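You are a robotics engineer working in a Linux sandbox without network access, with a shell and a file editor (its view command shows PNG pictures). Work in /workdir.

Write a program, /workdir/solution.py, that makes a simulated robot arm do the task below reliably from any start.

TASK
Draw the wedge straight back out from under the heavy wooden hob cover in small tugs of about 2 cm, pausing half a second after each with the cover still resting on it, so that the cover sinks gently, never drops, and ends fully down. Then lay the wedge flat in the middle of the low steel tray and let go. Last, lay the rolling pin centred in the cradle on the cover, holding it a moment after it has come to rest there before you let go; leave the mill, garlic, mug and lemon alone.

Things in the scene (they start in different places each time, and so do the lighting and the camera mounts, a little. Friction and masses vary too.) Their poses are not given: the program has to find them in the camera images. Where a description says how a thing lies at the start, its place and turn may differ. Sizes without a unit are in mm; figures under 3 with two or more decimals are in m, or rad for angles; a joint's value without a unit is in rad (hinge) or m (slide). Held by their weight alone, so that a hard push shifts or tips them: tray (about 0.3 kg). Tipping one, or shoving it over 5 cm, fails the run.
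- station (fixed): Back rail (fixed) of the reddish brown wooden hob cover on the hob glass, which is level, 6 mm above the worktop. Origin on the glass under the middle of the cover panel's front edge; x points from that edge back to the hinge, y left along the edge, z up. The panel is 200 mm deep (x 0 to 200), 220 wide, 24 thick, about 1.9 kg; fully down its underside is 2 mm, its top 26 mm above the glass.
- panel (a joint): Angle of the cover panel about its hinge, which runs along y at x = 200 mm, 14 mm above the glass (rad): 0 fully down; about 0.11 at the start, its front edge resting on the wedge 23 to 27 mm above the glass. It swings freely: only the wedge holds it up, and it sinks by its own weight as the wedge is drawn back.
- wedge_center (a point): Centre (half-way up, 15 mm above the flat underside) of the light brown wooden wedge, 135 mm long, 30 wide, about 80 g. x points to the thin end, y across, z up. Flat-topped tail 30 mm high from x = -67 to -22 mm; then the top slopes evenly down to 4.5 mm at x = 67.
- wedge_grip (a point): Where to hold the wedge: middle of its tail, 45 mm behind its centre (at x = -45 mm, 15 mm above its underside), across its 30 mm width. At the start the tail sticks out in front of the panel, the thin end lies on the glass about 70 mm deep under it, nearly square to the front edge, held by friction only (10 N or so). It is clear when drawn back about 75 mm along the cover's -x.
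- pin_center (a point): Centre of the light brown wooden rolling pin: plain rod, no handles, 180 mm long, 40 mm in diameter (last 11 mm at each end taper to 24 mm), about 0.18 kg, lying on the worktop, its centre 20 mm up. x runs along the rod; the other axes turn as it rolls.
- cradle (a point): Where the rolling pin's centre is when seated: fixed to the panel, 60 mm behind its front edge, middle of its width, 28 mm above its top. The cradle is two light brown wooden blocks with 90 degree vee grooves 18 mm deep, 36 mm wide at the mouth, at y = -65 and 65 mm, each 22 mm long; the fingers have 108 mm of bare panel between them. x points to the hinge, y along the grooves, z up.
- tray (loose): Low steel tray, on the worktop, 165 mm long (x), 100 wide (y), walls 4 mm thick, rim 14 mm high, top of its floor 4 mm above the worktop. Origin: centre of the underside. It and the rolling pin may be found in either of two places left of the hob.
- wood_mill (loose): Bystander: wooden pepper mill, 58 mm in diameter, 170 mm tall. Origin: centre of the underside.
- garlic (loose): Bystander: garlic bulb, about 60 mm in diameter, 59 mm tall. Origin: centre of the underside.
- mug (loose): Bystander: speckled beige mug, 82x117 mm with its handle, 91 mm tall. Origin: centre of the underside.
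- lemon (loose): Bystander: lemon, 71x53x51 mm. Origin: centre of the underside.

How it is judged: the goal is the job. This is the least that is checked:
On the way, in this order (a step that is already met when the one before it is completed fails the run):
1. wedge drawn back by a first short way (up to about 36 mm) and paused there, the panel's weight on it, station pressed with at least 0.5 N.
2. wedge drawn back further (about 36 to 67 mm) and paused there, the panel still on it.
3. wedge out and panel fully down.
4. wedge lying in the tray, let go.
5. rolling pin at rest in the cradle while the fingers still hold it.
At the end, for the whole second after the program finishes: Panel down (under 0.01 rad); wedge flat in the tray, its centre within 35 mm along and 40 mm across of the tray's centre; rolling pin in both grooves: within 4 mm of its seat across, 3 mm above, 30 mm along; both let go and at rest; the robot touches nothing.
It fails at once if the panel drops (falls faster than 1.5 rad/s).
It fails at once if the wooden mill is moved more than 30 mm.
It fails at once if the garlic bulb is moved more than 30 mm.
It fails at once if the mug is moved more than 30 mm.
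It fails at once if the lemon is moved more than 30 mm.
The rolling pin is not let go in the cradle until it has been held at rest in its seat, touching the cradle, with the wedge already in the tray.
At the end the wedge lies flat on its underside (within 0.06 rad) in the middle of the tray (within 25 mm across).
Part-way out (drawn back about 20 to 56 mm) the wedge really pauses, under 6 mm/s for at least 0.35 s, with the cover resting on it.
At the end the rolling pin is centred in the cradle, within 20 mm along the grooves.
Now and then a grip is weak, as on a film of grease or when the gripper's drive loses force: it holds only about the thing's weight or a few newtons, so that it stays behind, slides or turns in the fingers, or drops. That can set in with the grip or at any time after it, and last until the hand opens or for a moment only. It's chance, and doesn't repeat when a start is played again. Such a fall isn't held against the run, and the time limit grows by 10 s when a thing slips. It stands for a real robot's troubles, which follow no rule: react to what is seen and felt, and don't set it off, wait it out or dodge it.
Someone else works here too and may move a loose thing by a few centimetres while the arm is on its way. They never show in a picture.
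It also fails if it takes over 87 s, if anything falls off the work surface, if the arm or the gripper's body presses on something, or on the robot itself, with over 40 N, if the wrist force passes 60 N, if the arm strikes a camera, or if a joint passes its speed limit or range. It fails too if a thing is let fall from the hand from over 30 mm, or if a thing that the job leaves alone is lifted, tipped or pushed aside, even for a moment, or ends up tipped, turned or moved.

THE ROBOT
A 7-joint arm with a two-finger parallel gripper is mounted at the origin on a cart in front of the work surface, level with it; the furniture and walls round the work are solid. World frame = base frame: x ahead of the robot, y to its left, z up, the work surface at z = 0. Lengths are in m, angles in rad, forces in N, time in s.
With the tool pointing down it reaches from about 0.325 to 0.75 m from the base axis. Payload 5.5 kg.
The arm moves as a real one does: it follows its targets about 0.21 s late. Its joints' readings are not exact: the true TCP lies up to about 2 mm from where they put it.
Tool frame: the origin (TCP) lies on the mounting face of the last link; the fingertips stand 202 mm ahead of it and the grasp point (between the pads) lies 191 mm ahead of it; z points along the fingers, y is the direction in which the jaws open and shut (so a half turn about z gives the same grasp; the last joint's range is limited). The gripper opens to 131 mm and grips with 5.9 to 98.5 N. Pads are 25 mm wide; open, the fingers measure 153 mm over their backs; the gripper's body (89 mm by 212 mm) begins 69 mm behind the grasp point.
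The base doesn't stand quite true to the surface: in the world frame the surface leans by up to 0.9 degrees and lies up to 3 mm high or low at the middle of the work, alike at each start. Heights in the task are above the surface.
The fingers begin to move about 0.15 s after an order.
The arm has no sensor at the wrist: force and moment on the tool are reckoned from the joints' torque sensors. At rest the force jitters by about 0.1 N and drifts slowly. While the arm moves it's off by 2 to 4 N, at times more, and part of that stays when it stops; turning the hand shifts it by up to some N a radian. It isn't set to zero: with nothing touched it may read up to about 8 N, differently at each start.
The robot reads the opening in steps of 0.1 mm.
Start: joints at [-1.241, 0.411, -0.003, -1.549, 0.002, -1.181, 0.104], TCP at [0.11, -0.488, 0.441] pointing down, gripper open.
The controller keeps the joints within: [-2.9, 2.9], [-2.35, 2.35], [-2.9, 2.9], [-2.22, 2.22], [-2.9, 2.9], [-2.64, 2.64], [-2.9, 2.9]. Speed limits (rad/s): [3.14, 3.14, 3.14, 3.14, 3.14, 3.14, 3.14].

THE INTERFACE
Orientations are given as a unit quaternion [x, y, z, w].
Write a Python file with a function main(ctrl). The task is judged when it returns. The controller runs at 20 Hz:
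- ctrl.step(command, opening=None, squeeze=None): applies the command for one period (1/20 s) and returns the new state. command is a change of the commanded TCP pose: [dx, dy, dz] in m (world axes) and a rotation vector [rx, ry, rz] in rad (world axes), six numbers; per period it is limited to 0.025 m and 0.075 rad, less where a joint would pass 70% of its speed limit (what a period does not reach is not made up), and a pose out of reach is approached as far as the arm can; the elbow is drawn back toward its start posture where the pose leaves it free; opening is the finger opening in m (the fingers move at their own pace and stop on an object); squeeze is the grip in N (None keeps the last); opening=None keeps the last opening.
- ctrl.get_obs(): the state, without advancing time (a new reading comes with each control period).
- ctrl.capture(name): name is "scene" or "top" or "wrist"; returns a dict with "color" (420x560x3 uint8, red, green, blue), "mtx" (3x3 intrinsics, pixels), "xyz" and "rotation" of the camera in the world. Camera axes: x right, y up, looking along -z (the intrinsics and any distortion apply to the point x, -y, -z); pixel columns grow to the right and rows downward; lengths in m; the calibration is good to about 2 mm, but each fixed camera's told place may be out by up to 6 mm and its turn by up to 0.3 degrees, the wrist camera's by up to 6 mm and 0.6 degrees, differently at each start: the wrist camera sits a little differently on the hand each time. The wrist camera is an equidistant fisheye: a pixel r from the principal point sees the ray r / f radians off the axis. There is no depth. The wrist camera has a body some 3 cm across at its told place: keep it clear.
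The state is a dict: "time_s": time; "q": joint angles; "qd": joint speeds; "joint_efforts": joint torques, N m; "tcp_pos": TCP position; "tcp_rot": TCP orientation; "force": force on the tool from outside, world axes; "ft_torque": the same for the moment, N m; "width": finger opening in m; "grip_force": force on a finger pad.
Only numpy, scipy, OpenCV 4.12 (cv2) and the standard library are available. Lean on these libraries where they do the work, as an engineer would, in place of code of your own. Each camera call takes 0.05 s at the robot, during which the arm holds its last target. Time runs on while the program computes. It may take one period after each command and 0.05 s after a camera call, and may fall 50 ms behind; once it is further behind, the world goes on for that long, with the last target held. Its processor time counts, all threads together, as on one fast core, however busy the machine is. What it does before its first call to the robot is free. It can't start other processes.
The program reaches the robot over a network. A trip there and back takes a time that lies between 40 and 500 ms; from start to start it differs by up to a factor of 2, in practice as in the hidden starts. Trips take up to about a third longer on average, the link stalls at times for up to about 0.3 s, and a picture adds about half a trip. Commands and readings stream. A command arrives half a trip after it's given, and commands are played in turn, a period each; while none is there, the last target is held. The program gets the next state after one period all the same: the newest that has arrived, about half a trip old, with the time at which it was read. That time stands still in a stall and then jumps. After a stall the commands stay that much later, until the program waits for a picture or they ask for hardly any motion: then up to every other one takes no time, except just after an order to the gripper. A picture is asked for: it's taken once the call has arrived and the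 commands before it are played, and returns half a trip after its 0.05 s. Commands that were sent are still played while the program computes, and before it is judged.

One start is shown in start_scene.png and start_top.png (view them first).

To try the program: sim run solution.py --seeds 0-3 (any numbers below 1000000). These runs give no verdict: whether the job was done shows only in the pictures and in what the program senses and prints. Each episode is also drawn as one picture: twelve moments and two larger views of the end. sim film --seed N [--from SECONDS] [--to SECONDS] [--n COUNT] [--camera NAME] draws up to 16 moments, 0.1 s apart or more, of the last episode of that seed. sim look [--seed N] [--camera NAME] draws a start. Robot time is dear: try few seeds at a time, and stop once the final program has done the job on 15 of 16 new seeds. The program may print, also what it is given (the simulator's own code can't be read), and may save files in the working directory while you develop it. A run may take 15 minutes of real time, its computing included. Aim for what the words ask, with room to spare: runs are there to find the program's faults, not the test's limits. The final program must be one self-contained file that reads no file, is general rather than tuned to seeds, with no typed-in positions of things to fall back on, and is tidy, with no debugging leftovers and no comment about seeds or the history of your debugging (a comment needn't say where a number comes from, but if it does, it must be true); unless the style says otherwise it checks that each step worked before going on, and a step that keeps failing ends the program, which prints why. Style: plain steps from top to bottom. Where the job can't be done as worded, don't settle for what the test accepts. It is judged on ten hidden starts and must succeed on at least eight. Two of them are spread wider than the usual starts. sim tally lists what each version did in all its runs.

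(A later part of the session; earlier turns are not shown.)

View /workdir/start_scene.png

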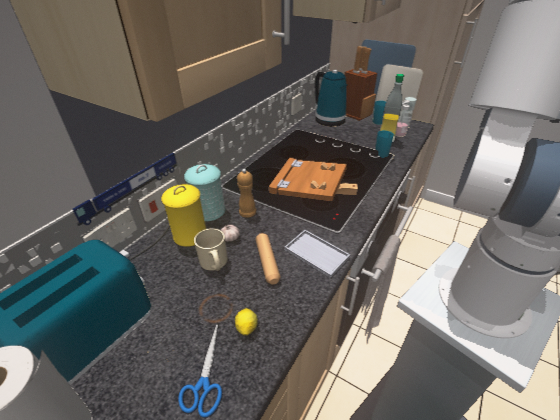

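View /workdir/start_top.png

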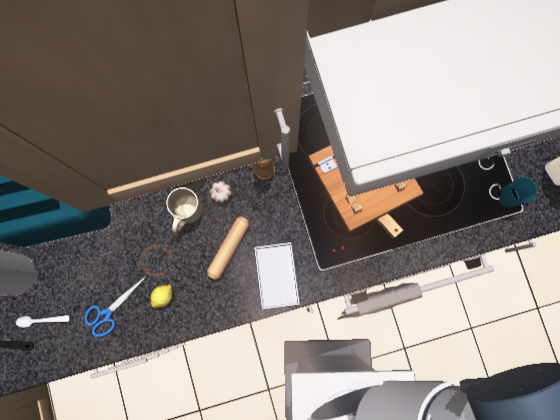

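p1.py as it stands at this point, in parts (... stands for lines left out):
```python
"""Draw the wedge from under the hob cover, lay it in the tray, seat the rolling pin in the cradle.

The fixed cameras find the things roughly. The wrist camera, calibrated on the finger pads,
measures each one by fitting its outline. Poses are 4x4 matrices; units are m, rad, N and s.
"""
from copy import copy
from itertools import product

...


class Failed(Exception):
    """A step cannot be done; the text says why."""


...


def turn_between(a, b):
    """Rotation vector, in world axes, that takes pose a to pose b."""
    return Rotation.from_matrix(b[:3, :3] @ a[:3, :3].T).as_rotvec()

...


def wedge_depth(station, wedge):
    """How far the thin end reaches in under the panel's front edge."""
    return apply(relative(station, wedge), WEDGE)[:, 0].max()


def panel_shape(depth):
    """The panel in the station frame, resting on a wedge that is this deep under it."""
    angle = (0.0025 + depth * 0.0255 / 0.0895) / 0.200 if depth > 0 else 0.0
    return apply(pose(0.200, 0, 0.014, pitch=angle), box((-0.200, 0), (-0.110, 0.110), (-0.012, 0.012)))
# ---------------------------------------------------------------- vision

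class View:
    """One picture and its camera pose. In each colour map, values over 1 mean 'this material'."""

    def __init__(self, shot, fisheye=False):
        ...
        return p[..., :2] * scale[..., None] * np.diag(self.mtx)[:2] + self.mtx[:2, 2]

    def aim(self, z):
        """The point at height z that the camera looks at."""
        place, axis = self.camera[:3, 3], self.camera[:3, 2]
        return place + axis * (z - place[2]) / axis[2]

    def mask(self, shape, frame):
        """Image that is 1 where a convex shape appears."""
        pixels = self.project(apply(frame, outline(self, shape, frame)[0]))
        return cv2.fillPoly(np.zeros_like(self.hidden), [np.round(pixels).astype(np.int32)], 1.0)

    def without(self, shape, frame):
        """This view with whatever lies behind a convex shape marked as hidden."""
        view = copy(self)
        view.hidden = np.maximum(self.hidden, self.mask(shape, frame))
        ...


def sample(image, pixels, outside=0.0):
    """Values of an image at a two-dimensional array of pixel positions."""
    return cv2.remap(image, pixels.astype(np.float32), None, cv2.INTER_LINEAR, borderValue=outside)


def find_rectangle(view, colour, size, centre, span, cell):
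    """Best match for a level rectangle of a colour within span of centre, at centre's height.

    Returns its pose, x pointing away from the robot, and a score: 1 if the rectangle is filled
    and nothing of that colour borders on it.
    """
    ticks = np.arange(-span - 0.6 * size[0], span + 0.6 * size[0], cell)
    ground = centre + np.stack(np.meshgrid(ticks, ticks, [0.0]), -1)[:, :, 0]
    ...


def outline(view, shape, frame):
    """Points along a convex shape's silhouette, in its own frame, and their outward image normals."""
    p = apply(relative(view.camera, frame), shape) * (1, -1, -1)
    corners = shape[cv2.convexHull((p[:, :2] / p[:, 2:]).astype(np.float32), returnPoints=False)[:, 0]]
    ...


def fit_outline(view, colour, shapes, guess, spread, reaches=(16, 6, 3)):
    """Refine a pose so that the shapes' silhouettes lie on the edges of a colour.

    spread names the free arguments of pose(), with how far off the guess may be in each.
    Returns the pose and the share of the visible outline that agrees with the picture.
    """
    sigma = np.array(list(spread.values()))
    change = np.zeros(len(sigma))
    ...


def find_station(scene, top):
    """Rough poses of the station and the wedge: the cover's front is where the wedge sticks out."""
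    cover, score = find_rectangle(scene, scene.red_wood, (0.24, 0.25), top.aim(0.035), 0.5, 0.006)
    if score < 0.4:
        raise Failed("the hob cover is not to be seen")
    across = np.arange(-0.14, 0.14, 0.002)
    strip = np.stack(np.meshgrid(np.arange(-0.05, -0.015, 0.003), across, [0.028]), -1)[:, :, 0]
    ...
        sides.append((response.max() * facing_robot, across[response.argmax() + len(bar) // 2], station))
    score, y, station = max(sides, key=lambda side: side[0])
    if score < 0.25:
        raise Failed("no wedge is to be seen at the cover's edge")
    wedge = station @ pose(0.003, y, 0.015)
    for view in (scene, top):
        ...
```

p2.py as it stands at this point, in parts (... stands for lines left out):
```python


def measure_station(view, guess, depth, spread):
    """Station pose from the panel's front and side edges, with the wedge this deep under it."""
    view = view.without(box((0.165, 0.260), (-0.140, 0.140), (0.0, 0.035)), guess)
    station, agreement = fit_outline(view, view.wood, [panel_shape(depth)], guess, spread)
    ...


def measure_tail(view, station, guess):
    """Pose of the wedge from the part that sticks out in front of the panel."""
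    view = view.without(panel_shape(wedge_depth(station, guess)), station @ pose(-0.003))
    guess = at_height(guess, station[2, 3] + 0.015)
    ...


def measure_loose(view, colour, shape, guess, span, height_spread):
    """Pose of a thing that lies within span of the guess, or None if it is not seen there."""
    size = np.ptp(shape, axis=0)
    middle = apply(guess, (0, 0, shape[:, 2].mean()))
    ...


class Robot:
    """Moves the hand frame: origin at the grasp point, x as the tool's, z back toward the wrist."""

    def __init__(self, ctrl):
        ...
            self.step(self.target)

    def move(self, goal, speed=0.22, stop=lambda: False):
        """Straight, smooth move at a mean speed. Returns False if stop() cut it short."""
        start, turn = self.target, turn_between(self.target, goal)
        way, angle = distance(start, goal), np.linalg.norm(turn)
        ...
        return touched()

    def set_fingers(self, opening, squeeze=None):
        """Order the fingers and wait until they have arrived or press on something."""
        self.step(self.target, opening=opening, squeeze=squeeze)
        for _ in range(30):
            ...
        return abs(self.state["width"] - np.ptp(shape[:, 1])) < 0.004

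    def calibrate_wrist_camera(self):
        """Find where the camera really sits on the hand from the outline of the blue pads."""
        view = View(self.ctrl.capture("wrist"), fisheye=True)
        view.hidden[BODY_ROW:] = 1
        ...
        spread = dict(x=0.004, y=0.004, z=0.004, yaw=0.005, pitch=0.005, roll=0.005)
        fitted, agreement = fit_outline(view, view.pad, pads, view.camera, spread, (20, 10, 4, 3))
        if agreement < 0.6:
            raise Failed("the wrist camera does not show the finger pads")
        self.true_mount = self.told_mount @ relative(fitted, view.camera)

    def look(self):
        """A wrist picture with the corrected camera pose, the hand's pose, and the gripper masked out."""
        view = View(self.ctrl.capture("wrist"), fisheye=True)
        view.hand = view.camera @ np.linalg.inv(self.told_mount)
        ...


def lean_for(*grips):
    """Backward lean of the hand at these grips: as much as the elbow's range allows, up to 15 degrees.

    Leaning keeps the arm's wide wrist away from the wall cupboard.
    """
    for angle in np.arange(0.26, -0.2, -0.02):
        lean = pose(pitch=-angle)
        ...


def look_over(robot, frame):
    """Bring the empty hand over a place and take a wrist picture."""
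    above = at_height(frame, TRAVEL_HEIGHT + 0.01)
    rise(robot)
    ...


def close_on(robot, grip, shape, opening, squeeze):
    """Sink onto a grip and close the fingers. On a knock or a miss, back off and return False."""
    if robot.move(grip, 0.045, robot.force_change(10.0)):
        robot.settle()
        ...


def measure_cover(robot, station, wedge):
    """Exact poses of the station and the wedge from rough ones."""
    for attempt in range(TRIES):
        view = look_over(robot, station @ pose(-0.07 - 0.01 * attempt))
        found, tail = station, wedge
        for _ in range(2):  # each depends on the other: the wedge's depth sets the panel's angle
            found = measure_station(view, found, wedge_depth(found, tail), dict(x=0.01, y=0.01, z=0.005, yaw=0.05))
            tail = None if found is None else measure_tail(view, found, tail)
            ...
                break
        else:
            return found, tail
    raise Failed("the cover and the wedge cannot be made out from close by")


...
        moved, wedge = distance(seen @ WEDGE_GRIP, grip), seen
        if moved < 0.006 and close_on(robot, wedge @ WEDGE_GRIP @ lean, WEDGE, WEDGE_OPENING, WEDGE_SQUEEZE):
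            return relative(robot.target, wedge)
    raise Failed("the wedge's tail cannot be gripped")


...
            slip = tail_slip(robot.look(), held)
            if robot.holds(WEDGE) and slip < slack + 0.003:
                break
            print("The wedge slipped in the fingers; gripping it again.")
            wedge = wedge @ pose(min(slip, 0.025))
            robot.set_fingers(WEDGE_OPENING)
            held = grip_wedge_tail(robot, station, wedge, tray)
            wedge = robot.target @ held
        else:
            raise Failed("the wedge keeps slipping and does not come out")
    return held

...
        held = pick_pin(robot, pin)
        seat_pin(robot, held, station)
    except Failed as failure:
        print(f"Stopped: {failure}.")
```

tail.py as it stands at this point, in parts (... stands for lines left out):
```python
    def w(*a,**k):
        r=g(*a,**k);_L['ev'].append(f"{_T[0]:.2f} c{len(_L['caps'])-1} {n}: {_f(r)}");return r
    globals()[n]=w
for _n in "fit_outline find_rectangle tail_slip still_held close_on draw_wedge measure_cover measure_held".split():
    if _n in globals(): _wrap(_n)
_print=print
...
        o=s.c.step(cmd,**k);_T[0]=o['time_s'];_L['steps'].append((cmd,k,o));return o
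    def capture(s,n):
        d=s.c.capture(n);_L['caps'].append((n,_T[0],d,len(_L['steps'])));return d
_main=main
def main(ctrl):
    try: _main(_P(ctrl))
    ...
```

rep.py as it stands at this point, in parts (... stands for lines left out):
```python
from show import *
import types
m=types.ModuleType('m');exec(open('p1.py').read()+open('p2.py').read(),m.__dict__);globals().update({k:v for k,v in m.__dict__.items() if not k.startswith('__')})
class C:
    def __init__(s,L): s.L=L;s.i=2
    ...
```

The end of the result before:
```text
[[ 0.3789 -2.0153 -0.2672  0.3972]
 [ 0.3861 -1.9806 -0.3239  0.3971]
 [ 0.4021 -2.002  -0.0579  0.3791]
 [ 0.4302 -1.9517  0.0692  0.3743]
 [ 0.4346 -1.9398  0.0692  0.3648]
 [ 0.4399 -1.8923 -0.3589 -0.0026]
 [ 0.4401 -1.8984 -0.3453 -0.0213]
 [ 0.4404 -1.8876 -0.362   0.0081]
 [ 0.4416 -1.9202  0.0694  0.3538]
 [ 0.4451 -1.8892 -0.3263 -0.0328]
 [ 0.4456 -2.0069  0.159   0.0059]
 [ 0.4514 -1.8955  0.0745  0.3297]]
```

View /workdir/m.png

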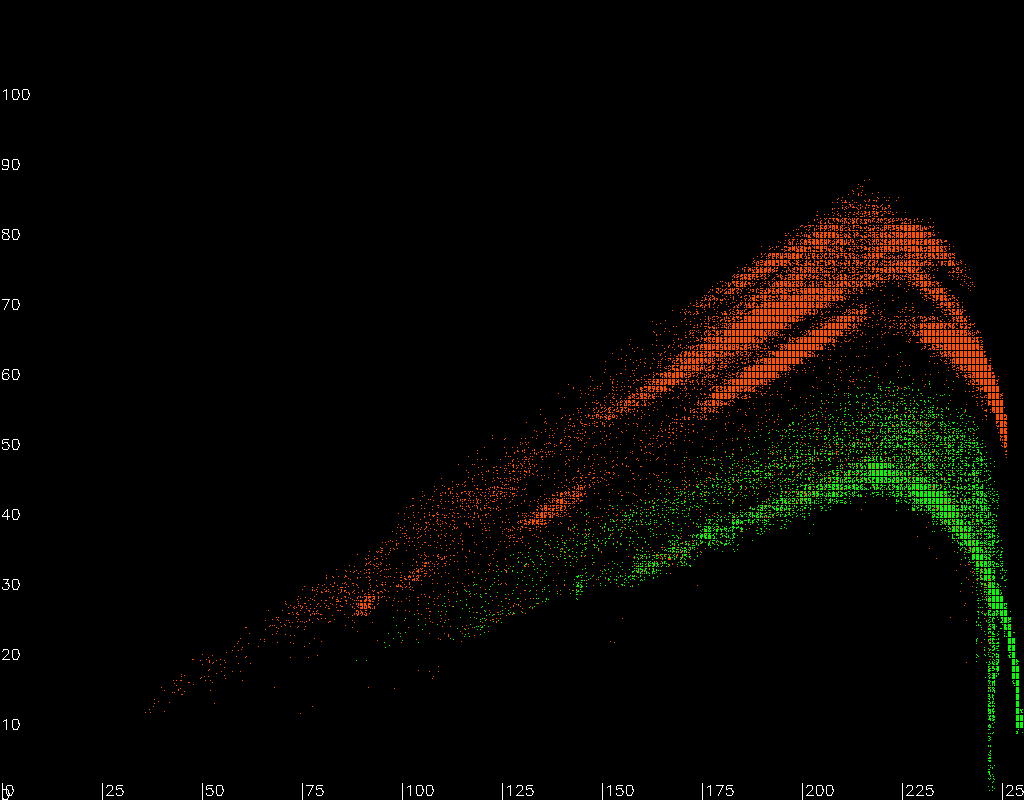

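```bash
cd /workdir; cat > solution.py <<'E'
"""Draw the wedge from under the hob cover, lay it in the tray, seat the rolling pin in the cradle.

The fixed cameras find the things roughly. The wrist camera, calibrated on the finger pads,
measures each one by fitting its outline. Things are set down by feel. main(), at the bottom,
lists the steps. Poses are 4x4 matrices; units are m, rad, N and s.
"""
from copy import copy
from itertools import product

import cv2
import numpy as np
from numpy.linalg import inv, norm
from scipy.ndimage import gaussian_filter1d
from scipy.optimize import least_squares
from scipy.spatial.transform import Rotation

cv2.setNumThreads(1)


class Failed(Exception):
    """A step cannot be done; the text says why."""


# ---------------------------------------------------------------- geometry

def pose(x=0.0, y=0.0, z=0.0, yaw=0.0, pitch=0.0, roll=0.0):
    matrix = np.eye(4)
    matrix[:3, :3] = Rotation.from_euler("ZYX", [yaw, pitch, roll]).as_matrix()
    matrix[:3, 3] = x, y, z
    return matrix


def apply(frame, points):
    return np.asarray(points, float) @ frame[:3, :3].T + frame[:3, 3]


def relative(frame, other):
    return inv(frame) @ other


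def yaw_of(frame):
    return np.arctan2(frame[1, 0], frame[0, 0])


def turn_between(a, b):
    """Rotation vector, in world axes, that takes pose a to pose b."""
    return Rotation.from_matrix(b[:3, :3] @ a[:3, :3].T).as_rotvec()


def between(a, b, share):
    frame = a + share * (b - a)
    frame[:3, :3] = Rotation.from_rotvec(share * turn_between(a, b)).as_matrix() @ a[:3, :3]
    return frame


def distance(a, b):
    return norm(a[:3, 3] - b[:3, 3])


def at_height(frame, z):
    return pose(z=z - frame[2, 3]) @ frame


def box(xs, ys, zs):
    return np.array(list(product(xs, ys, zs)), float)


def grid(xs, ys, z):
    """Points of a level plane: one row for each y, one column for each x."""
    return np.stack(np.meshgrid(xs, ys, [z]), -1)[:, :, 0]


# Convex shapes of the things, as corner points in their own frames.
WEDGE = np.vstack([box((-0.0675, -0.022), (-0.015, 0.015), (-0.015, 0.015)),
                   box((0.0675,), (-0.015, 0.015), (-0.015, -0.0105))])
TRAY = box((-0.0825, 0.0825), (-0.050, 0.050), (0, 0.014))
PIN = np.array([(x, radius * np.cos(a), radius * np.sin(a))
                for x, radius in ((-0.090, 0.012), (-0.079, 0.020), (0.079, 0.020), (0.090, 0.012))
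                for a in np.linspace(0, 2 * np.pi, 32, endpoint=False)])

GLASS_HEIGHT = 0.006
WEDGE_GRIP = pose(-0.046, 0, 0.004)      # on the wedge; a little high, so the fingertips clear the glass
PIN_GRIP = pose()
IN_TRAY = pose(z=0.019)                  # the wedge's place in the tray frame
SEAT = pose(0.060, 0, 0.054, np.pi / 2)  # the pin's place in the station frame


def wedge_depth(station, wedge):
    """How far the thin end reaches in under the panel's front edge."""
    return apply(relative(station, wedge), WEDGE)[:, 0].max()


def panel_shape(depth):
    """The panel in the station frame, resting on a wedge that is this deep under it."""
    angle = (0.0025 + depth * 0.0255 / 0.0895) / 0.200 if depth > 0 else 0.0
    return apply(pose(0.200, 0, 0.014, pitch=angle), box((-0.200, 0), (-0.110, 0.110), (-0.012, 0.012)))


def on_cover(station, frame):
    x, y, _ = relative(station, frame)[:3, 3]
    return 0 < x < 0.200 and abs(y) < 0.110


# ---------------------------------------------------------------- vision

class View:
    """One picture and its camera pose. In each colour map, values over 1 mean 'this material'."""

    def __init__(self, shot, fisheye=False):
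        self.rgb = shot["color"].astype(np.float32)
        self.mtx = np.array(shot["mtx"], float)
        self.fisheye = fisheye
        self.camera = pose(*shot["xyz"])
        self.camera[:3, :3] = Rotation.from_quat(shot["rotation"]).as_matrix()
        self.hand = None
        self.hidden = np.zeros(self.rgb.shape[:2], np.float32)
        red, green, blue = cv2.split(self.rgb)
        # Wood keeps little colour in deep shade and where the picture is overexposed.
        self.wood = (red - blue) / np.interp(green, (0, 236, 248), (14, 36, 14)).astype(np.float32)
        self.red_wood = self.wood / 2.5 * (green < 0.8 * red)
        self.pad = (blue - red) / 15
        self.steel = np.minimum(red, blue) / 100 * (self.wood < 1)

    def project(self, points):
        p = apply(inv(self.camera), points) * (1, -1, -1)
        if self.fisheye:
            off_axis = np.hypot(p[..., 0], p[..., 1]) + 1e-12
            scale = np.arctan2(off_axis, p[..., 2]) / off_axis
        else:
            scale = 1 / np.maximum(p[..., 2], 1e-3)
        return p[..., :2] * scale[..., None] * np.diag(self.mtx)[:2] + self.mtx[:2, 2]

    def aim(self, z):
        """The point at height z that the camera looks at."""
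        place, axis = self.camera[:3, 3], self.camera[:3, 2]
        return place + axis * (z - place[2]) / axis[2]

    def outline(self, shape, frame):
        """Points along a convex shape's silhouette, in its own frame, and their outward image normals."""
        p = apply(relative(self.camera, frame), shape) * (1, -1, -1)
        corners = shape[cv2.convexHull((p[:, :2] / p[:, 2:]).astype(np.float32), returnPoints=False)[:, 0]]
        points, ahead = [], []
        for a, b in zip(corners, np.roll(corners, -1, 0)):
            count = int(norm(b - a) / 0.002) + 1
            shares = (np.arange(count)[:, None] + 0.5) / count
            points.append(a + shares * (b - a))
            ahead.append(a + (shares + 0.01) * (b - a))
        points = np.vstack(points)
        along = self.project(apply(frame, np.vstack(ahead))) - self.project(apply(frame, points))
        return points, along[:, ::-1] * (1, -1) / norm(along, axis=1, keepdims=True)

    def mask(self, shape, frame):
        """Image that is 1 where a convex shape appears."""
        pixels = self.project(apply(frame, self.outline(shape, frame)[0]))
        return cv2.fillPoly(np.zeros_like(self.hidden), [np.round(pixels).astype(np.int32)], 1.0)

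    def without(self, shape, frame):
        """This view with whatever lies behind a convex shape marked as hidden."""
        view = copy(self)
        view.hidden = np.maximum(self.hidden, self.mask(shape, frame))
        return view

    def pale_wood(self, station):
        """Colour map of wood that leaves out the cover, whose wood is redder."""
        cover = self.mask(box((-0.004, 0.240), (-0.114, 0.114), (0, 0.026)), station) * self.wood > 1
        if cover.sum() < 5000:
            return self.wood
        red, green, _ = cv2.split(self.rgb)
        redness = (red - green) / np.interp(green, (0, 135, 165, 205, 255), (3, 74, 72, 48, 20))
        paleness = 1 + 5 * (0.8 - redness / np.median(redness[cover]))
        return np.where(cover, np.clip(paleness, 0, self.wood), self.wood).astype(np.float32)


def sample(image, pixels, outside=0.0):
    """Values of an image at a two-dimensional array of pixel positions."""
    return cv2.remap(image, pixels.astype(np.float32), None, cv2.INTER_LINEAR, borderValue=outside)


def find_rectangle(view, colour, size, centre, span, cell):
    """Best match for a level rectangle of a colour within span of centre, at centre's height.

    Returns its pose, x pointing away from the robot, and a score: 1 if the rectangle is filled
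    and nothing of that colour borders on it.
    """
    ticks = np.arange(-span - 0.6 * size[0], span + 0.6 * size[0], cell)
    ground = centre + grid(ticks, ticks, 0.0)
    pixels = view.project(ground)
    seen = sample(view.hidden, pixels, 1.0) < 0.5
    plan = np.where(seen, sample(colour, pixels) > 1, 0.5).astype(np.float32)
    border = 0.012
    half = int((np.hypot(*size) / 2 + border) / cell) + 1
    x, y = np.meshgrid(*[np.arange(-half, half + 1) * cell] * 2)
    allowed = (norm(ground - centre, axis=-1) < span).astype(np.uint8)

    def match(yaw):
        gap = np.maximum(abs(x * np.cos(yaw) + y * np.sin(yaw)) - size[0] / 2,
                         abs(y * np.cos(yaw) - x * np.sin(yaw)) - size[1] / 2)
        inner, ring = gap < 0, (gap >= 0) & (gap < border)
        response = cv2.filter2D(plan, -1, (inner / inner.sum() - ring / ring.sum()).astype(np.float32))
        _, score, _, (column, row) = cv2.minMaxLoc(response, allowed)
        return score, yaw, row, column

    rough = max(map(match, np.radians(np.arange(0, 180, 10))))[1]
    score, yaw, row, column = max(map(match, rough + np.radians(np.arange(-6, 7, 2))))
    place = ground[row, column]
    if np.cos(yaw - np.arctan2(place[1], place[0]) / 2) < 0:
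        yaw -= np.pi
    return pose(*place, yaw), score


def find_edges(view, colour, pixels, normals, reach):
    """Look along each normal, within reach pixels, for the place where a colour ends.

    Returns the places, whether each is a clear edge, and whether each is in sight at all.
    """
    offsets = np.arange(-reach - 3, reach + 3.1, 0.5)
    lines = pixels[:, None] + offsets[:, None] * normals[:, None]
    values = sample(colour, lines)
    fall = -gaussian_filter1d(np.clip(values, 0.3, 1.8), 2, axis=1, order=1)
    best = 6 + np.argmax((fall * (1 - 0.3 * abs(offsets) / reach))[:, 6:-6], axis=1)
    rows, window = np.arange(len(pixels))[:, None], best[:, None] + np.arange(-4, 5)
    weights = np.maximum(-np.gradient(values, axis=1)[rows, window], 1e-6) ** 2
    shift = np.average(offsets[window], axis=1, weights=weights)
    in_sight = sample(view.hidden, lines, 1.0)[rows, window].max(axis=1) < 0.1
    return pixels + shift[:, None] * normals, in_sight & (fall[rows[:, 0], best] > 0.06), in_sight


def fit_outline(view, colour, shapes, guess, spread, reaches=(16, 6, 3)):
    """Refine a pose so that the shapes' silhouettes lie on the edges of a colour.

    spread names the free arguments of pose(), with how far off the guess may be in each.
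    Returns the pose and the share of the visible outline that agrees with the picture.
    """
    sigma = np.array(list(spread.values()))
    change = np.zeros(len(sigma))

    def changed(values):
        return guess @ pose(**dict(zip(spread, values * sigma)))

    def misfit(values):
        error = ((view.project(apply(changed(values), points)) - edges) * normals).sum(axis=1)
        return np.r_[error[clear], 0.7 * values]

    for reach in reaches:
        frame = changed(change)
        points, normals = map(np.vstack, zip(*(view.outline(shape, frame) for shape in shapes)))
        edges, clear, in_sight = find_edges(view, colour, view.project(apply(frame, points)), normals, reach)
        if clear.sum() < 15:
            return guess, 0.0
        result = least_squares(misfit, change, bounds=(-4, 4), loss="cauchy", f_scale=reach / 4,
                               ftol=1e-4, max_nfev=20)
        change = result.x
    return changed(change), (abs(result.fun[:-len(sigma)]) < 1.5).sum() / in_sight.sum()


def find_tail(views, station):
    """Score and rough pose for a wedge that sticks out from under the station's front edge."""
    across = np.arange(-0.14, 0.14, 0.002)
    strip = apply(station, grid(np.arange(-0.05, -0.015, 0.003), across, 0.028))
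    profile = np.mean([sample(view.wood, view.project(strip)) > 1 for view in views], axis=(0, 2))
    flank = np.full(12, -1 / 24)
    bar = np.r_[flank, np.zeros(3), np.full(15, 1 / 15), np.zeros(3), flank]
    response = np.convolve(profile, bar, "valid")
    return response.max(), station @ pose(0.003, across[response.argmax() + len(bar) // 2], 0.015)


def measure_station(view, guess, depth, spread):
    """Station pose from the panel's front and side edges, with the wedge this deep under it."""
    view = view.without(box((0.165, 0.260), (-0.140, 0.140), (0.0, 0.035)), guess)
    station, agreement = fit_outline(view, view.wood, [panel_shape(depth)], guess, spread)
    return station if agreement > 0.5 else None


def measure_tail(view, station, guess):
    """Pose of the wedge from the part that sticks out in front of the panel."""
    view = view.without(panel_shape(wedge_depth(station, guess)), station @ pose(-0.003))
    guess = at_height(guess, station[2, 3] + 0.015)
    aside = apply(relative(guess, find_tail([view], station)[1]), (-0.035, 0, 0))[1]
    fits = [fit_outline(view, view.wood, [WEDGE], guess @ pose(y=y), dict(x=0.02, y=0.02, yaw=0.2), (22, 12, 3))
            for y in (0, aside)]
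    wedge, agreement = max(fits, key=lambda fit: fit[1])
    return wedge if agreement > 0.6 else None


def measure_loose(view, colour, shape, guess, height_spread, span=0.08):
    """Pose of a thing that lies within span of the guess, or None if it is not seen there."""
    middle = apply(guess, (0, 0, shape[:, 2].mean()))
    found, score = find_rectangle(view, colour, np.ptp(shape, axis=0)[:2], middle, span, 0.0035)
    if score < 0.25:
        return None
    if found[:3, 0] @ guess[:3, 0] < 0:
        found = found @ pose(yaw=np.pi)
    found, agreement = fit_outline(view, colour, [shape], at_height(found, guess[2, 3]),
                                   dict(x=0.015, y=0.01, z=height_spread, yaw=0.05), (24, 12, 6, 3))
    return found if agreement > 0.5 else None


def bare_length(view, frame, xs, z):
    """How much of a line along a thing's length, from xs[0] on, shows no wood."""
    line = apply(frame, grid(xs, (-0.009, -0.007, 0.007, 0.009), z))
    wooden = (sample(view.wood, view.project(line)) > 1).mean(axis=0) >= 0.5
    return abs((xs[wooden.argmax()] if wooden.any() else xs[-1]) - xs[0])


# ---------------------------------------------------------------- robot

PERIOD = 0.05
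TOOL = pose(z=0.191, roll=np.pi)  # the tool frame in the hand frame
WRIST = pose(z=0.376)             # the arm's wrist in the hand frame
SHOULDER = pose(z=0.358)
FOLDED_REACH = 0.372              # the elbow's range keeps the wrist about this far from the shoulder
BODY_ROW = 300                    # the gripper's body fills the wrist picture below this row
TRAVEL_HEIGHT = 0.085
OPENING = 0.055
FIRM, LIGHT, LOOSE = 30.0, 16.0, 7.0  # grip forces


def within_reach(hand):
    """The hand pose, moved away from the base as far as the elbow's range demands."""
    x, y, z = (hand @ WRIST - SHOULDER)[:3, 3]
    lack = max(np.sqrt(max(FOLDED_REACH ** 2 - z ** 2, 0)) / np.hypot(x, y) - 1, 0)
    return pose(lack * x, lack * y) @ hand


def lean_for(*grips):
    """Backward lean of the hand at these grips: as much as the elbow's range allows, up to 15 degrees.

    Leaning keeps the arm's wide wrist away from the wall cupboard.
    """
    for angle in np.arange(0.26, -0.2, -0.02):
        lean = pose(pitch=-angle)
        if all(distance(grip @ lean @ WRIST, SHOULDER) > FOLDED_REACH + 0.008 for grip in grips):
            break
    return lean


class Robot:
    """Moves the hand frame: origin at the grasp point, x as the tool's, z back toward the wrist."""

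    def __init__(self, ctrl):
        self.ctrl = ctrl
        self.state = ctrl.get_obs()
        self.target = self.hand()
        self.told_mount = self.true_mount = None

    def hand(self):
        tool = pose(*self.state["tcp_pos"])
        tool[:3, :3] = Rotation.from_quat(self.state["tcp_rot"]).as_matrix()
        return tool @ inv(TOOL)

    def force(self):
        return np.array(self.state["force"])

    def holds(self, shape):
        return abs(self.state["width"] - np.ptp(shape[:, 1])) < 0.004

    def step(self, target, **fingers):
        """Command one period. Returns whether a new reading came with it."""
        shift = (target @ TOOL - self.target @ TOOL)[:3, 3]
        before = self.state["time_s"]
        self.state = self.ctrl.step(np.r_[shift, turn_between(self.target, target)], **fingers)
        self.target = target
        return self.state["time_s"] > before

    def wait(self, seconds):
        """Hold the target for this long, counting only periods that bring a new reading."""
        periods = round(seconds / PERIOD)
        while periods > 0:
            periods -= self.step(self.target)

    def move(self, goal, speed=0.25, stop=lambda: False):
        """Straight, smooth move at a mean speed. Returns False if stop() cut it short."""
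        start = self.target
        way, angle = distance(start, goal), norm(turn_between(start, goal))
        sweep = max(way, distance(start @ WRIST, goal @ WRIST))
        count = int(max(way / speed, sweep / 0.25, np.sqrt(sweep / 0.25), angle / 0.8) / PERIOD) + 1
        for share in 0.5 - 0.5 * np.cos(np.linspace(0, np.pi, count + 1)[1:]):
            self.step(within_reach(between(start, goal, share)))
            if stop():
                return False
        return True

    def settle(self):
        """Wait until the hand stands still. If it has fallen short, go on from where it really is."""
        self.wait(0.2)
        for _ in range(12):
            before = self.hand()
            self.wait(0.1)
            if distance(before, self.hand()) < 0.0008 and distance(self.hand(), self.target) < 0.004:
                return
        self.target = self.hand()

    def pushed_up(self, limit):
        """A stop test that fires when something pushes the hand up by limit more than it does now."""
        before = self.force()[2]
        return lambda: self.force()[2] - before > limit

    def give_way(self):
        """Take back the part of a descent that the hand could not follow."""
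        self.step(at_height(self.target, min(self.hand()[2, 3], self.target[2, 3] + 0.02)))

    def touch_down(self, depth, touched):
        """Sink slowly by at most depth until touched() fires. Returns whether it did."""
        for _ in range(round(depth / 0.0003)):
            if not self.step(pose(z=-0.0003) @ self.target):
                self.wait(PERIOD)
            if touched():
                self.give_way()
                return True
        self.wait(0.4)
        return touched()

    def set_fingers(self, opening, squeeze=None):
        """Order the fingers and wait until they have arrived or press on something."""
        self.step(self.target, opening=opening, squeeze=squeeze)
        for _ in range(30):
            before = self.state["width"]
            self.wait(PERIOD)
            width = self.state["width"]
            pressing = opening < width and self.state["grip_force"] > 0.3
            if abs(width - opening) < 0.002 or pressing and abs(width - before) < 0.0003:
                break

    def calibrate_wrist_camera(self):
        """Find where the camera really sits on the hand from the outline of the blue pads."""
        view = View(self.ctrl.capture("wrist"), fisheye=True)
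        view.hidden[BODY_ROW:] = 1
        self.told_mount = relative(self.hand(), view.camera)
        half = self.state["width"] / 2
        pads = [apply(relative(self.told_mount, TOOL),
                      box((-0.0112, 0.0112), (side * (half - 0.0004), side * (half + 0.0026)), (0.1525, 0.1985)))
                for side in (-1, 1)]
        spread = dict(x=0.004, y=0.004, z=0.004, yaw=0.005, pitch=0.005, roll=0.005)
        fitted, agreement = fit_outline(view, view.pad, pads, view.camera, spread, (20, 10, 4, 3))
        if agreement < 0.6:
            raise Failed("the wrist camera does not show the finger pads")
        self.true_mount = self.told_mount @ relative(fitted, view.camera)

    def look(self):
        """A wrist picture with the corrected camera pose, the hand's pose, and the gripper masked out."""
        view = View(self.ctrl.capture("wrist"), fisheye=True)
        self.state = self.ctrl.get_obs()
        view.hand = view.camera @ inv(self.told_mount)
        view.camera = view.hand @ self.true_mount
        view.hidden[BODY_ROW:] = 1
        half = self.state["width"] / 2
        for side in (-1, 1):
            finger = box((-0.013, 0.013), (side * (half - 0.001), side * (half + 0.012)), (-0.011, 0.069))
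            view = view.without(finger, view.hand)
        return view


# ---------------------------------------------------------------- handling

TRIES = 4


def rise(robot):
    if robot.target[2, 3] < TRAVEL_HEIGHT - 0.003:
        robot.move(at_height(robot.target, TRAVEL_HEIGHT), 0.1)


def look_over(robot, frame):
    """Bring the empty hand over a place and take a wrist picture."""
    above = at_height(frame, max(TRAVEL_HEIGHT + 0.01, frame[2, 3] + 0.05))
    robot.move(above @ lean_for(above))
    robot.settle()
    return robot.look()


def let_go(robot):
    """Open the fingers and lift them clear of what they held."""
    robot.set_fingers(OPENING, FIRM)
    robot.move(pose(z=0.045) @ robot.target, 0.1)


def close_on(robot, grip, shape, squeeze):
    """Sink onto a grip and close the fingers. On a knock or a miss, back off and return False."""
    if robot.move(grip, 0.045, robot.pushed_up(8.0)):
        robot.settle()
        robot.set_fingers(0.0, squeeze)
        robot.wait(0.1)
        if robot.holds(shape):
            return True
    print("The grip missed; looking again.")
    robot.give_way()
    let_go(robot)
    return False


def set_down(robot, height):
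    """Lower a thing that has turned in the fingers until it lies level, and let go.

    height is about where the hand will then be.
    """
    robot.step(robot.target, squeeze=LOOSE)
    robot.settle()
    touched = robot.pushed_up(6.0)
    if robot.holds(WEDGE) or robot.holds(PIN):
        if robot.move(at_height(robot.target, height + 0.008), 0.04, touched):
            robot.touch_down(0.016, touched)
        else:
            robot.give_way()
        robot.wait(0.3)
    let_go(robot)


def locate(robot, station, shape, guess, name):
    """Exact pose of the wedge or the pin. If it is not near the guess, search all round."""
    size = np.ptp(shape, axis=0)
    for attempt in range(TRIES):
        view = look_over(robot, guess if on_cover(station, guess) else guess @ pose(-0.06))
        found = measure_loose(view, view.pale_wood(station), shape, guess, 0.003)
        if found is not None and distance(found, guess) < 0.04:
            return found
        if found is None:
            view = View(robot.ctrl.capture("scene")) if attempt % 2 else view
            found, score = find_rectangle(view, view.pale_wood(station), size[:2], guess[:3, 3], 0.35, 0.005)
            if score < 0.5:
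                continue
            found = at_height(found, size[2] / 2 + (station[2, 3] + 0.026) * on_cover(station, found))
            if found[:3, 0] @ guess[:3, 0] < 0:
                found = found @ pose(yaw=np.pi)
        if not 0.33 < norm(found[:2, 3]) < 0.76:
            raise Failed(f"the {name} lies out of reach")
        guess = found
    raise Failed(f"the {name} is not to be seen lying flat anywhere")


def pick_up(robot, station, shape, place, grip, lean):
    """Check from just above that a thing is still in its place, and grip it.

    Returns its pose in the hand, or None if it has moved or the grip missed.
    """
    robot.move(pose(z=0.045) @ place @ grip @ lean)
    robot.settle()
    view = robot.look()
    seen, agreement = fit_outline(view, view.pale_wood(station), [shape], place, dict(x=0.005, y=0.005, yaw=0.05))
    if agreement < 0.4 or distance(seen, place) > 0.005 or not close_on(robot, seen @ grip @ lean, shape, FIRM):
        return None
    along, _, up = relative(robot.hand() @ inv(lean), seen)[:3, 3]
    return inv(lean) @ pose(along, 0, up)  # the jaws have centred it and turned it square


# ---------------------------------------------------------------- steps

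def find_station(scene, top):
    """Rough poses of the station and the wedge: the cover's front is where the wedge sticks out."""
    cover, score = find_rectangle(scene, scene.red_wood, (0.24, 0.25), top.aim(0.035), 0.5, 0.006)
    if score < 0.4:
        raise Failed("the hob cover is not to be seen")
    sides = [at_height(cover @ pose(yaw=quarter * np.pi / 2) @ pose(-0.12), GLASS_HEIGHT) for quarter in range(4)]
    facing_robot = [side for side in sides if side[:2, 0] @ side[:2, 3] > 0]
    station = max(facing_robot, key=lambda side: find_tail((scene, top), side)[0])
    for view in (scene, top):
        station, _ = fit_outline(view, view.wood, [panel_shape(0.07)], station,
                                 dict(x=0.02, y=0.02, yaw=0.1), (8, 4, 2))
    score, wedge = find_tail((scene, top), station)
    if score < 0.25:
        raise Failed("no wedge is to be seen at the cover's edge")
    return station, wedge


def find_on_worktop(top, colour, shape, name):
    """Rough pose of the tray or the pin."""
    size = np.ptp(shape, axis=0)
    found, score = find_rectangle(top, colour, size[:2], top.aim(size[2] / 2), 0.45, 0.005)
    if score < 0.55:
        raise Failed(f"the {name} is not to be seen")
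    return at_height(found, -shape[:, 2].min())


def measure_cover(robot, station, wedge):
    """Exact poses of the station and the wedge from rough ones."""
    robot.step(robot.target, opening=OPENING)
    spread = dict(x=0.01, y=0.01, z=0.003, yaw=0.05)
    for attempt in range(TRIES):
        view = look_over(robot, station @ pose(-0.07 - 0.015 * attempt))
        found, tail = station, wedge
        for _ in range(2):  # each depends on the other: the wedge's depth sets the panel's angle
            found = measure_station(view, found, wedge_depth(found, tail), spread)
            tail = None if found is None else measure_tail(view, found, tail)
            if tail is None:
                break
        else:
            return found, tail
    raise Failed("the cover and the wedge cannot be made out from close by")


def grip_wedge_tail(robot, station, wedge, tray):
    """Grip the wedge where it sticks out from under the cover. Returns the wedge's pose."""
    for _ in range(TRIES):
        grip = wedge @ WEDGE_GRIP
        lean = lean_for(grip @ pose(-wedge_depth(station, wedge) - 0.02), tray @ IN_TRAY @ WEDGE_GRIP)
        robot.move(grip @ pose(-0.008, 0, 0.034) @ lean)
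        robot.settle()
        seen = measure_tail(robot.look(), station, wedge)
        if seen is None:
            continue
        wedge = seen
        if distance(wedge @ WEDGE_GRIP, grip) < 0.008 and close_on(robot, wedge @ WEDGE_GRIP @ lean, WEDGE, LIGHT):
            return wedge
    raise Failed("the wedge's tail cannot be gripped")


def draw_wedge(robot, station, wedge, tray):
    """Draw the wedge out in tugs with pauses. Returns its pose."""
    def tail_gap():
        """How far the tail's end seems to lie ahead of where it was gripped."""
        view = robot.look()
        return bare_length(view, view.hand @ held, np.arange(-0.0675, -0.035, 0.001), 0.015)

    # The last pause under the cover leaves 9 mm of wedge there; one slow tug then takes it clear.
    depth = wedge_depth(station, wedge)
    stops = [*np.linspace(depth, 0.009, round((depth - 0.009) / 0.021) + 1)[1:], -0.013]
    held = None
    for stop in stops:
        for _ in range(TRIES):
            if held is None:
                wedge = grip_wedge_tail(robot, station, wedge, tray)
                held = relative(robot.hand(), wedge)
                first_gap = tail_gap()
            tug = pose(*station[:3, 0] * min(stop - wedge_depth(station, wedge), 0))
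            # The wedge can pivot in the light grip. Nodding the hand keeps its thin end pressed on
            # the glass, so that the panel leaves it as low as it can.
            nod, speed = (0.004, 0.025) if stop > 0 else (0.025, 0.012)
            robot.move(tug @ robot.target @ pose(pitch=nod), speed)
            wedge = tug @ wedge
            robot.wait(0.75)
            gap = tail_gap()
            if robot.holds(WEDGE) and gap < first_gap + 0.0035:
                break
            print("The wedge slipped in the fingers; gripping it again.")
            wedge, held = pose(*station[:3, 0] * gap) @ wedge, None
            robot.set_fingers(OPENING)
        else:
            raise Failed("the wedge keeps slipping and does not come out")
    return wedge


def check_wedge_out(robot, station, wedge):
    """Make sure that the wedge is clear and the cover has come down. Returns the wedge's pose in the hand."""
    for _ in range(TRIES):
        view = robot.look()
        seen, agreement = fit_outline(view, view.wood, [WEDGE], wedge, dict(x=0.005, y=0.003, yaw=0.02), (12, 6, 3))
        down = measure_station(view, station, 0, dict(x=0.002, y=0.002, z=0.0008, yaw=0.005)) is not None
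        if agreement > 0.5 and wedge_depth(station, seen) < -0.002 and down:
            return relative(view.hand, seen)
    raise Failed("the wedge is not clear of the cover, or the cover has not come down")


def is_free(top, wedge):
    """Whether the first picture from above shows room for the wedge and the fingers here."""
    pixels = top.project(apply(wedge, grid(np.arange(-0.075, 0.075, 0.003), np.arange(-0.04, 0.041, 0.003), 0)))
    return np.mean((sample(top.wood, pixels) > 1) | (sample(top.steel, pixels) > 1.3)) < 0.01


def carry_wedge(robot, held, tray, top):
    """Carry the wedge over the tray in short stages, checking after each that it has not sagged.

    If it has, set it down in the nearest free place and return False.
    """
    robot.step(robot.target, squeeze=FIRM)
    start, goal = robot.target, tray @ IN_TRAY @ inv(held)
    rise(robot)
    for share in np.linspace(0, 1, int(distance(start, goal) / 0.09) + 2):
        robot.move(at_height(between(start, goal, share), TRAVEL_HEIGHT), stop=lambda: not robot.holds(WEDGE))
        if not wedge_sits_firm(robot, robot.look(), held):
            print("The wedge slipped on the way; setting it down to grip it again.")
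            places = [within_reach(between(start, goal, s)) for s in np.linspace(0, 1, 50)]
            places = [start, goal] + [place for place in places if is_free(top, place @ held)]
            place = min(places, key=lambda place: distance(place, robot.target))
            if robot.holds(WEDGE):
                robot.move(at_height(place, TRAVEL_HEIGHT), 0.08)
            set_down(robot, place[2, 3])
            return False
    return True


def wedge_sits_firm(robot, view, held):
    """Whether the thin end still shows where it did when the wedge was gripped."""
    sag = bare_length(view, view.hand @ held, np.arange(0.0675, 0.05, -0.001), -0.0105)
    return robot.holds(WEDGE) and sag < 0.0055


def measure_tray(view, guess, wedge):
    tray = measure_loose(view.without(WEDGE * 1.1, wedge), view.steel, TRAY, guess, 0.001)
    return tray


def lower_wedge(robot, held, tray):
    """Lower the wedge into the tray, following the tray if it has been moved, and let go.

    Returns the tray's pose.
    """
    for _ in range(2 * TRIES):
        robot.settle()
        view = robot.look()
        seen = measure_tray(view, tray, view.hand @ held)
        if seen is None:
            scene = View(robot.ctrl.capture("scene"))
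            seen = measure_tray(scene, tray, view.hand @ held)
        if seen is None:
            continue
        tray = seen
        above = pose(z=0.020) @ tray @ IN_TRAY @ inv(held)
        if not wedge_sits_firm(robot, view, held):
            print("The wedge slipped over the tray; setting it down.")
            set_down(robot, above[2, 3] - 0.020)
            return tray
        if distance(robot.target, within_reach(above)) < 0.006:
            break
        robot.move(above, 0.08)
    else:
        raise Failed("the tray cannot be made out under the wedge")
    touched = robot.pushed_up(4.0)
    robot.move(pose(z=-0.014) @ above, 0.03)
    robot.touch_down(0.011, touched)
    robot.wait(0.4)
    let_go(robot)
    return tray


def lay_wedge_in_tray(robot, station, held, tray, top):
    for _ in range(TRIES):
        if held is not None:
            if carry_wedge(robot, held, tray, top):
                tray = lower_wedge(robot, held, tray)
            wedge = robot.target @ held
            wedge = pose(*wedge[:2, 3], (tray @ IN_TRAY)[2, 3], yaw_of(wedge))
        wedge = locate(robot, station, WEDGE, wedge, "wedge")
        seen = measure_tray(robot.look(), tray, wedge)
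        tray = tray if seen is None else seen
        lying = relative(tray, wedge)
        clear_of_walls = (abs(apply(lying, WEDGE)[:, :2]) < (0.0795, 0.046)).all()
        if clear_of_walls and abs(lying[1, 3]) < 0.015:
            return
        lean = lean_for(wedge @ WEDGE_GRIP, tray @ IN_TRAY @ WEDGE_GRIP)
        held = pick_up(robot, station, WEDGE, wedge, WEDGE_GRIP, lean)
    raise Failed("the wedge does not come to lie in the middle of the tray")


def pin_sits_firm(robot, view, station, held):
    """Whether the pin's outline still shows where it did when the pin was gripped."""
    expected = view.hand @ held
    seen, agreement = fit_outline(view, view.pale_wood(station), [PIN], expected,
                                  dict(x=0.004, y=0.001, z=0.001, yaw=0.005))
    return robot.holds(PIN) and agreement > 0.5 and distance(seen, expected) < 0.008


def carry_pin(robot, station, held):
    """Carry the pin over the cradle, coming in from the front, clear of the mill and the cupboard.

    If it slips, set it down and return False.
    """
    start = robot.target
    stages = [start, station @ pose(roll=0) @ SEAT @ pose(roll=-0.17) @ inv(held)]
    if not on_cover(station, start):
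        stages.insert(1, station @ pose(-0.085, 0, 0.020, np.pi / 2) @ inv(held))
    for stage, speed in zip(stages, (0.1, 0.18, 0.13)):
        robot.move(at_height(stage, TRAVEL_HEIGHT + 0.005), speed, lambda: not robot.holds(PIN))
        if not pin_sits_firm(robot, robot.look(), station, held):
            print("The rolling pin slipped on the way; setting it down to grip it again.")
            set_down(robot, stage[2, 3])
            return False
    return True


def lower_pin(robot, station, held):
    """Lower the pin into the grooves by feel, hold it there, and let go.

    Returns whether it was still held once it had come to rest.
    """
    robot.settle()
    view = robot.look()
    seen = measure_station(view.without(PIN * 1.1, view.hand @ held), station, 0, dict(x=0.002, y=0.002, yaw=0.005))
    station = station if seen is None else seen
    seat = station @ SEAT @ pose(roll=-0.17) @ inv(held)
    robot.move(pose(z=0.010) @ seat, 0.05)
    robot.step(robot.target, squeeze=LIGHT)
    robot.settle()
    free = robot.force()
    robot.touch_down(0.014, robot.pushed_up(3.0))

    # Press lightly and yield sideways until both flanks of the grooves bear alike.
    calm = 0
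    for _ in range(70):
        across, _, up = (robot.force() - free) @ station[:3, :3]
        calm = calm + 1 if abs(across) < 1.2 and up > 6 else 0
        if calm >= 6 or robot.target[2, 3] < seat[2, 3] - 0.006:
            break
        shift = np.clip((2e-5 * across, 0, 1e-5 * (up - 10)), -0.0003, 0.0003)
        if not robot.step(pose(*station[:3, :3] @ shift) @ robot.target):
            robot.wait(PERIOD)
    robot.wait(1.0)
    _, across, up = relative(station @ SEAT, robot.hand() @ held)[:3, 3]
    seated = robot.holds(PIN) and abs(across) < 0.005 and up < 0.006
    let_go(robot)
    return seated


def lay_pin_in_cradle(robot, station, pin):
    pin = locate(robot, station, PIN, pin, "rolling pin")
    for _ in range(TRIES):
        seated = False
        held = pick_up(robot, station, PIN, pin, PIN_GRIP, lean_for(pin))
        if held is not None:
            seated = carry_pin(robot, station, held) and lower_pin(robot, station, held)
            pin = robot.target @ held
            height = (station @ SEAT)[2, 3] if on_cover(station, pin) else 0.022
            pin = pose(*pin[:2, 3], height, yaw_of(pin))
        pin = locate(robot, station, PIN, pin, "rolling pin")
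        along, across, _ = relative(station @ SEAT, pin)[:3, 3]
        if seated and abs(along) < 0.012 and abs(across) < 0.006:
            return
    raise Failed("the rolling pin does not come to lie centred in the cradle")


def main(ctrl):
    robot = Robot(ctrl)
    try:
        # 1. Find the things.
        scene, top = View(ctrl.capture("scene")), View(ctrl.capture("top"))
        station, wedge = find_station(scene, top)
        tray = find_on_worktop(top, top.steel, TRAY, "tray")
        pin = find_on_worktop(top, top.wood, PIN, "rolling pin")
        robot.calibrate_wrist_camera()
        station, wedge = measure_cover(robot, station, wedge)

        # 2. Draw the wedge out so that the cover sinks.
        wedge = draw_wedge(robot, station, wedge, tray)
        held = check_wedge_out(robot, station, wedge)

        # 3. Lay the wedge in the tray.
        lay_wedge_in_tray(robot, station, held, tray, top)

        # 4. Lay the rolling pin in the cradle.
        lay_pin_in_cradle(robot, station, pin)
        print("Done: cover down, wedge in the tray, rolling pin in the cradle.")
    except Failed as failure:
        print(f"Stopped: {failure}.")
E
python3 - <<'E'
s=open('tail.py').read()
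s=s.replace("tail_slip still_held close_on draw_wedge measure_cover measure_held","bare_length close_on draw_wedge measure_cover locate pin_sits_firm lower_pin pick_up lower_wedge measure_tray check_wedge_out")
s=s.replace("_main=main","""_sf=Robot.set_fingers
def _sf2(s,opening,squeeze=None):
    pin=s.holds(PIN) and opening>0
    if pin: s.look();f=s.force();_L['ev'].append(f"{_T[0]:.2f} c{len(_L['caps'])-1} RELEASE {_f(s.hand())}")
    _sf(s,opening,squeeze)
    if pin: s.look();_L['ev'].append(f"{_T[0]:.2f} dF {f-s.force()}")
Robot.set_fingers=_sf2
_main=main""")
open('tail.py','w').write(s)
s=open('rep.py').read().replace("open('p1.py').read()+open('p2.py').read()","open('solution.py').read()");open('rep.py','w').write(s)
E
cat solution.py tail.py > try.py; sim run try.py --seeds 1-4
```

```text
seed 1: ran (8.8 s, 0.25 s of it while the program computed)
  peaks (forces smoothed over 0.04 s; joint_speed as a share of its limit): {'wrist_N': 1.33, 'joint_speed': 0.2}
  printed:
    7.3 Stopped: the cover and the wedge cannot be made out from close by.
    log 19338.303
seed 2: stopped at 48.59 s: the arm or the gripper's body pressed on something with over 40 N (arm wrist1 on wall_unit_l_c7) (48.59 s, 0.4 s of it while the program computed)
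  peaks (forces smoothed over 0.04 s; joint_speed as a share of its limit): {'wrist_N': 35.22, 'joint_speed': 0.47}; upsets: ['tray was moved 19 mm at 18.2 s']
  printed:
    log 19377.271
seed 3: ran (45.08 s, 0.49 s of it while the program computed)
  peaks (forces smoothed over 0.04 s; joint_speed as a share of its limit): {'wrist_N': 31.56, 'joint_speed': 0.69}; upsets: ['tray was moved 25 mm at 16.4 s']
  printed:
    43.6 Done: cover down, wedge in the tray, rolling pin in the cradle.
    log 19367.031
seed 4: ran (8.66 s, 0.27 s of it while the program computed)
  peaks (forces smoothed over 0.04 s; joint_speed as a share of its limit): {'wrist_N': 1.54, 'joint_speed': 0.19}
  printed:
    7.2 Stopped: the cover and the wedge cannot be made out from close by.
    log 19338.336
seed 1 drawn, picture: /workdir/pics/film_18_1.png
seed 2 drawn, picture: /workdir/pics/film_18_2.png
seed 3 drawn, picture: /workdir/pics/film_18_3.png
seed 4 drawn, picture: /workdir/pics/film_18_4.png
4 run
```

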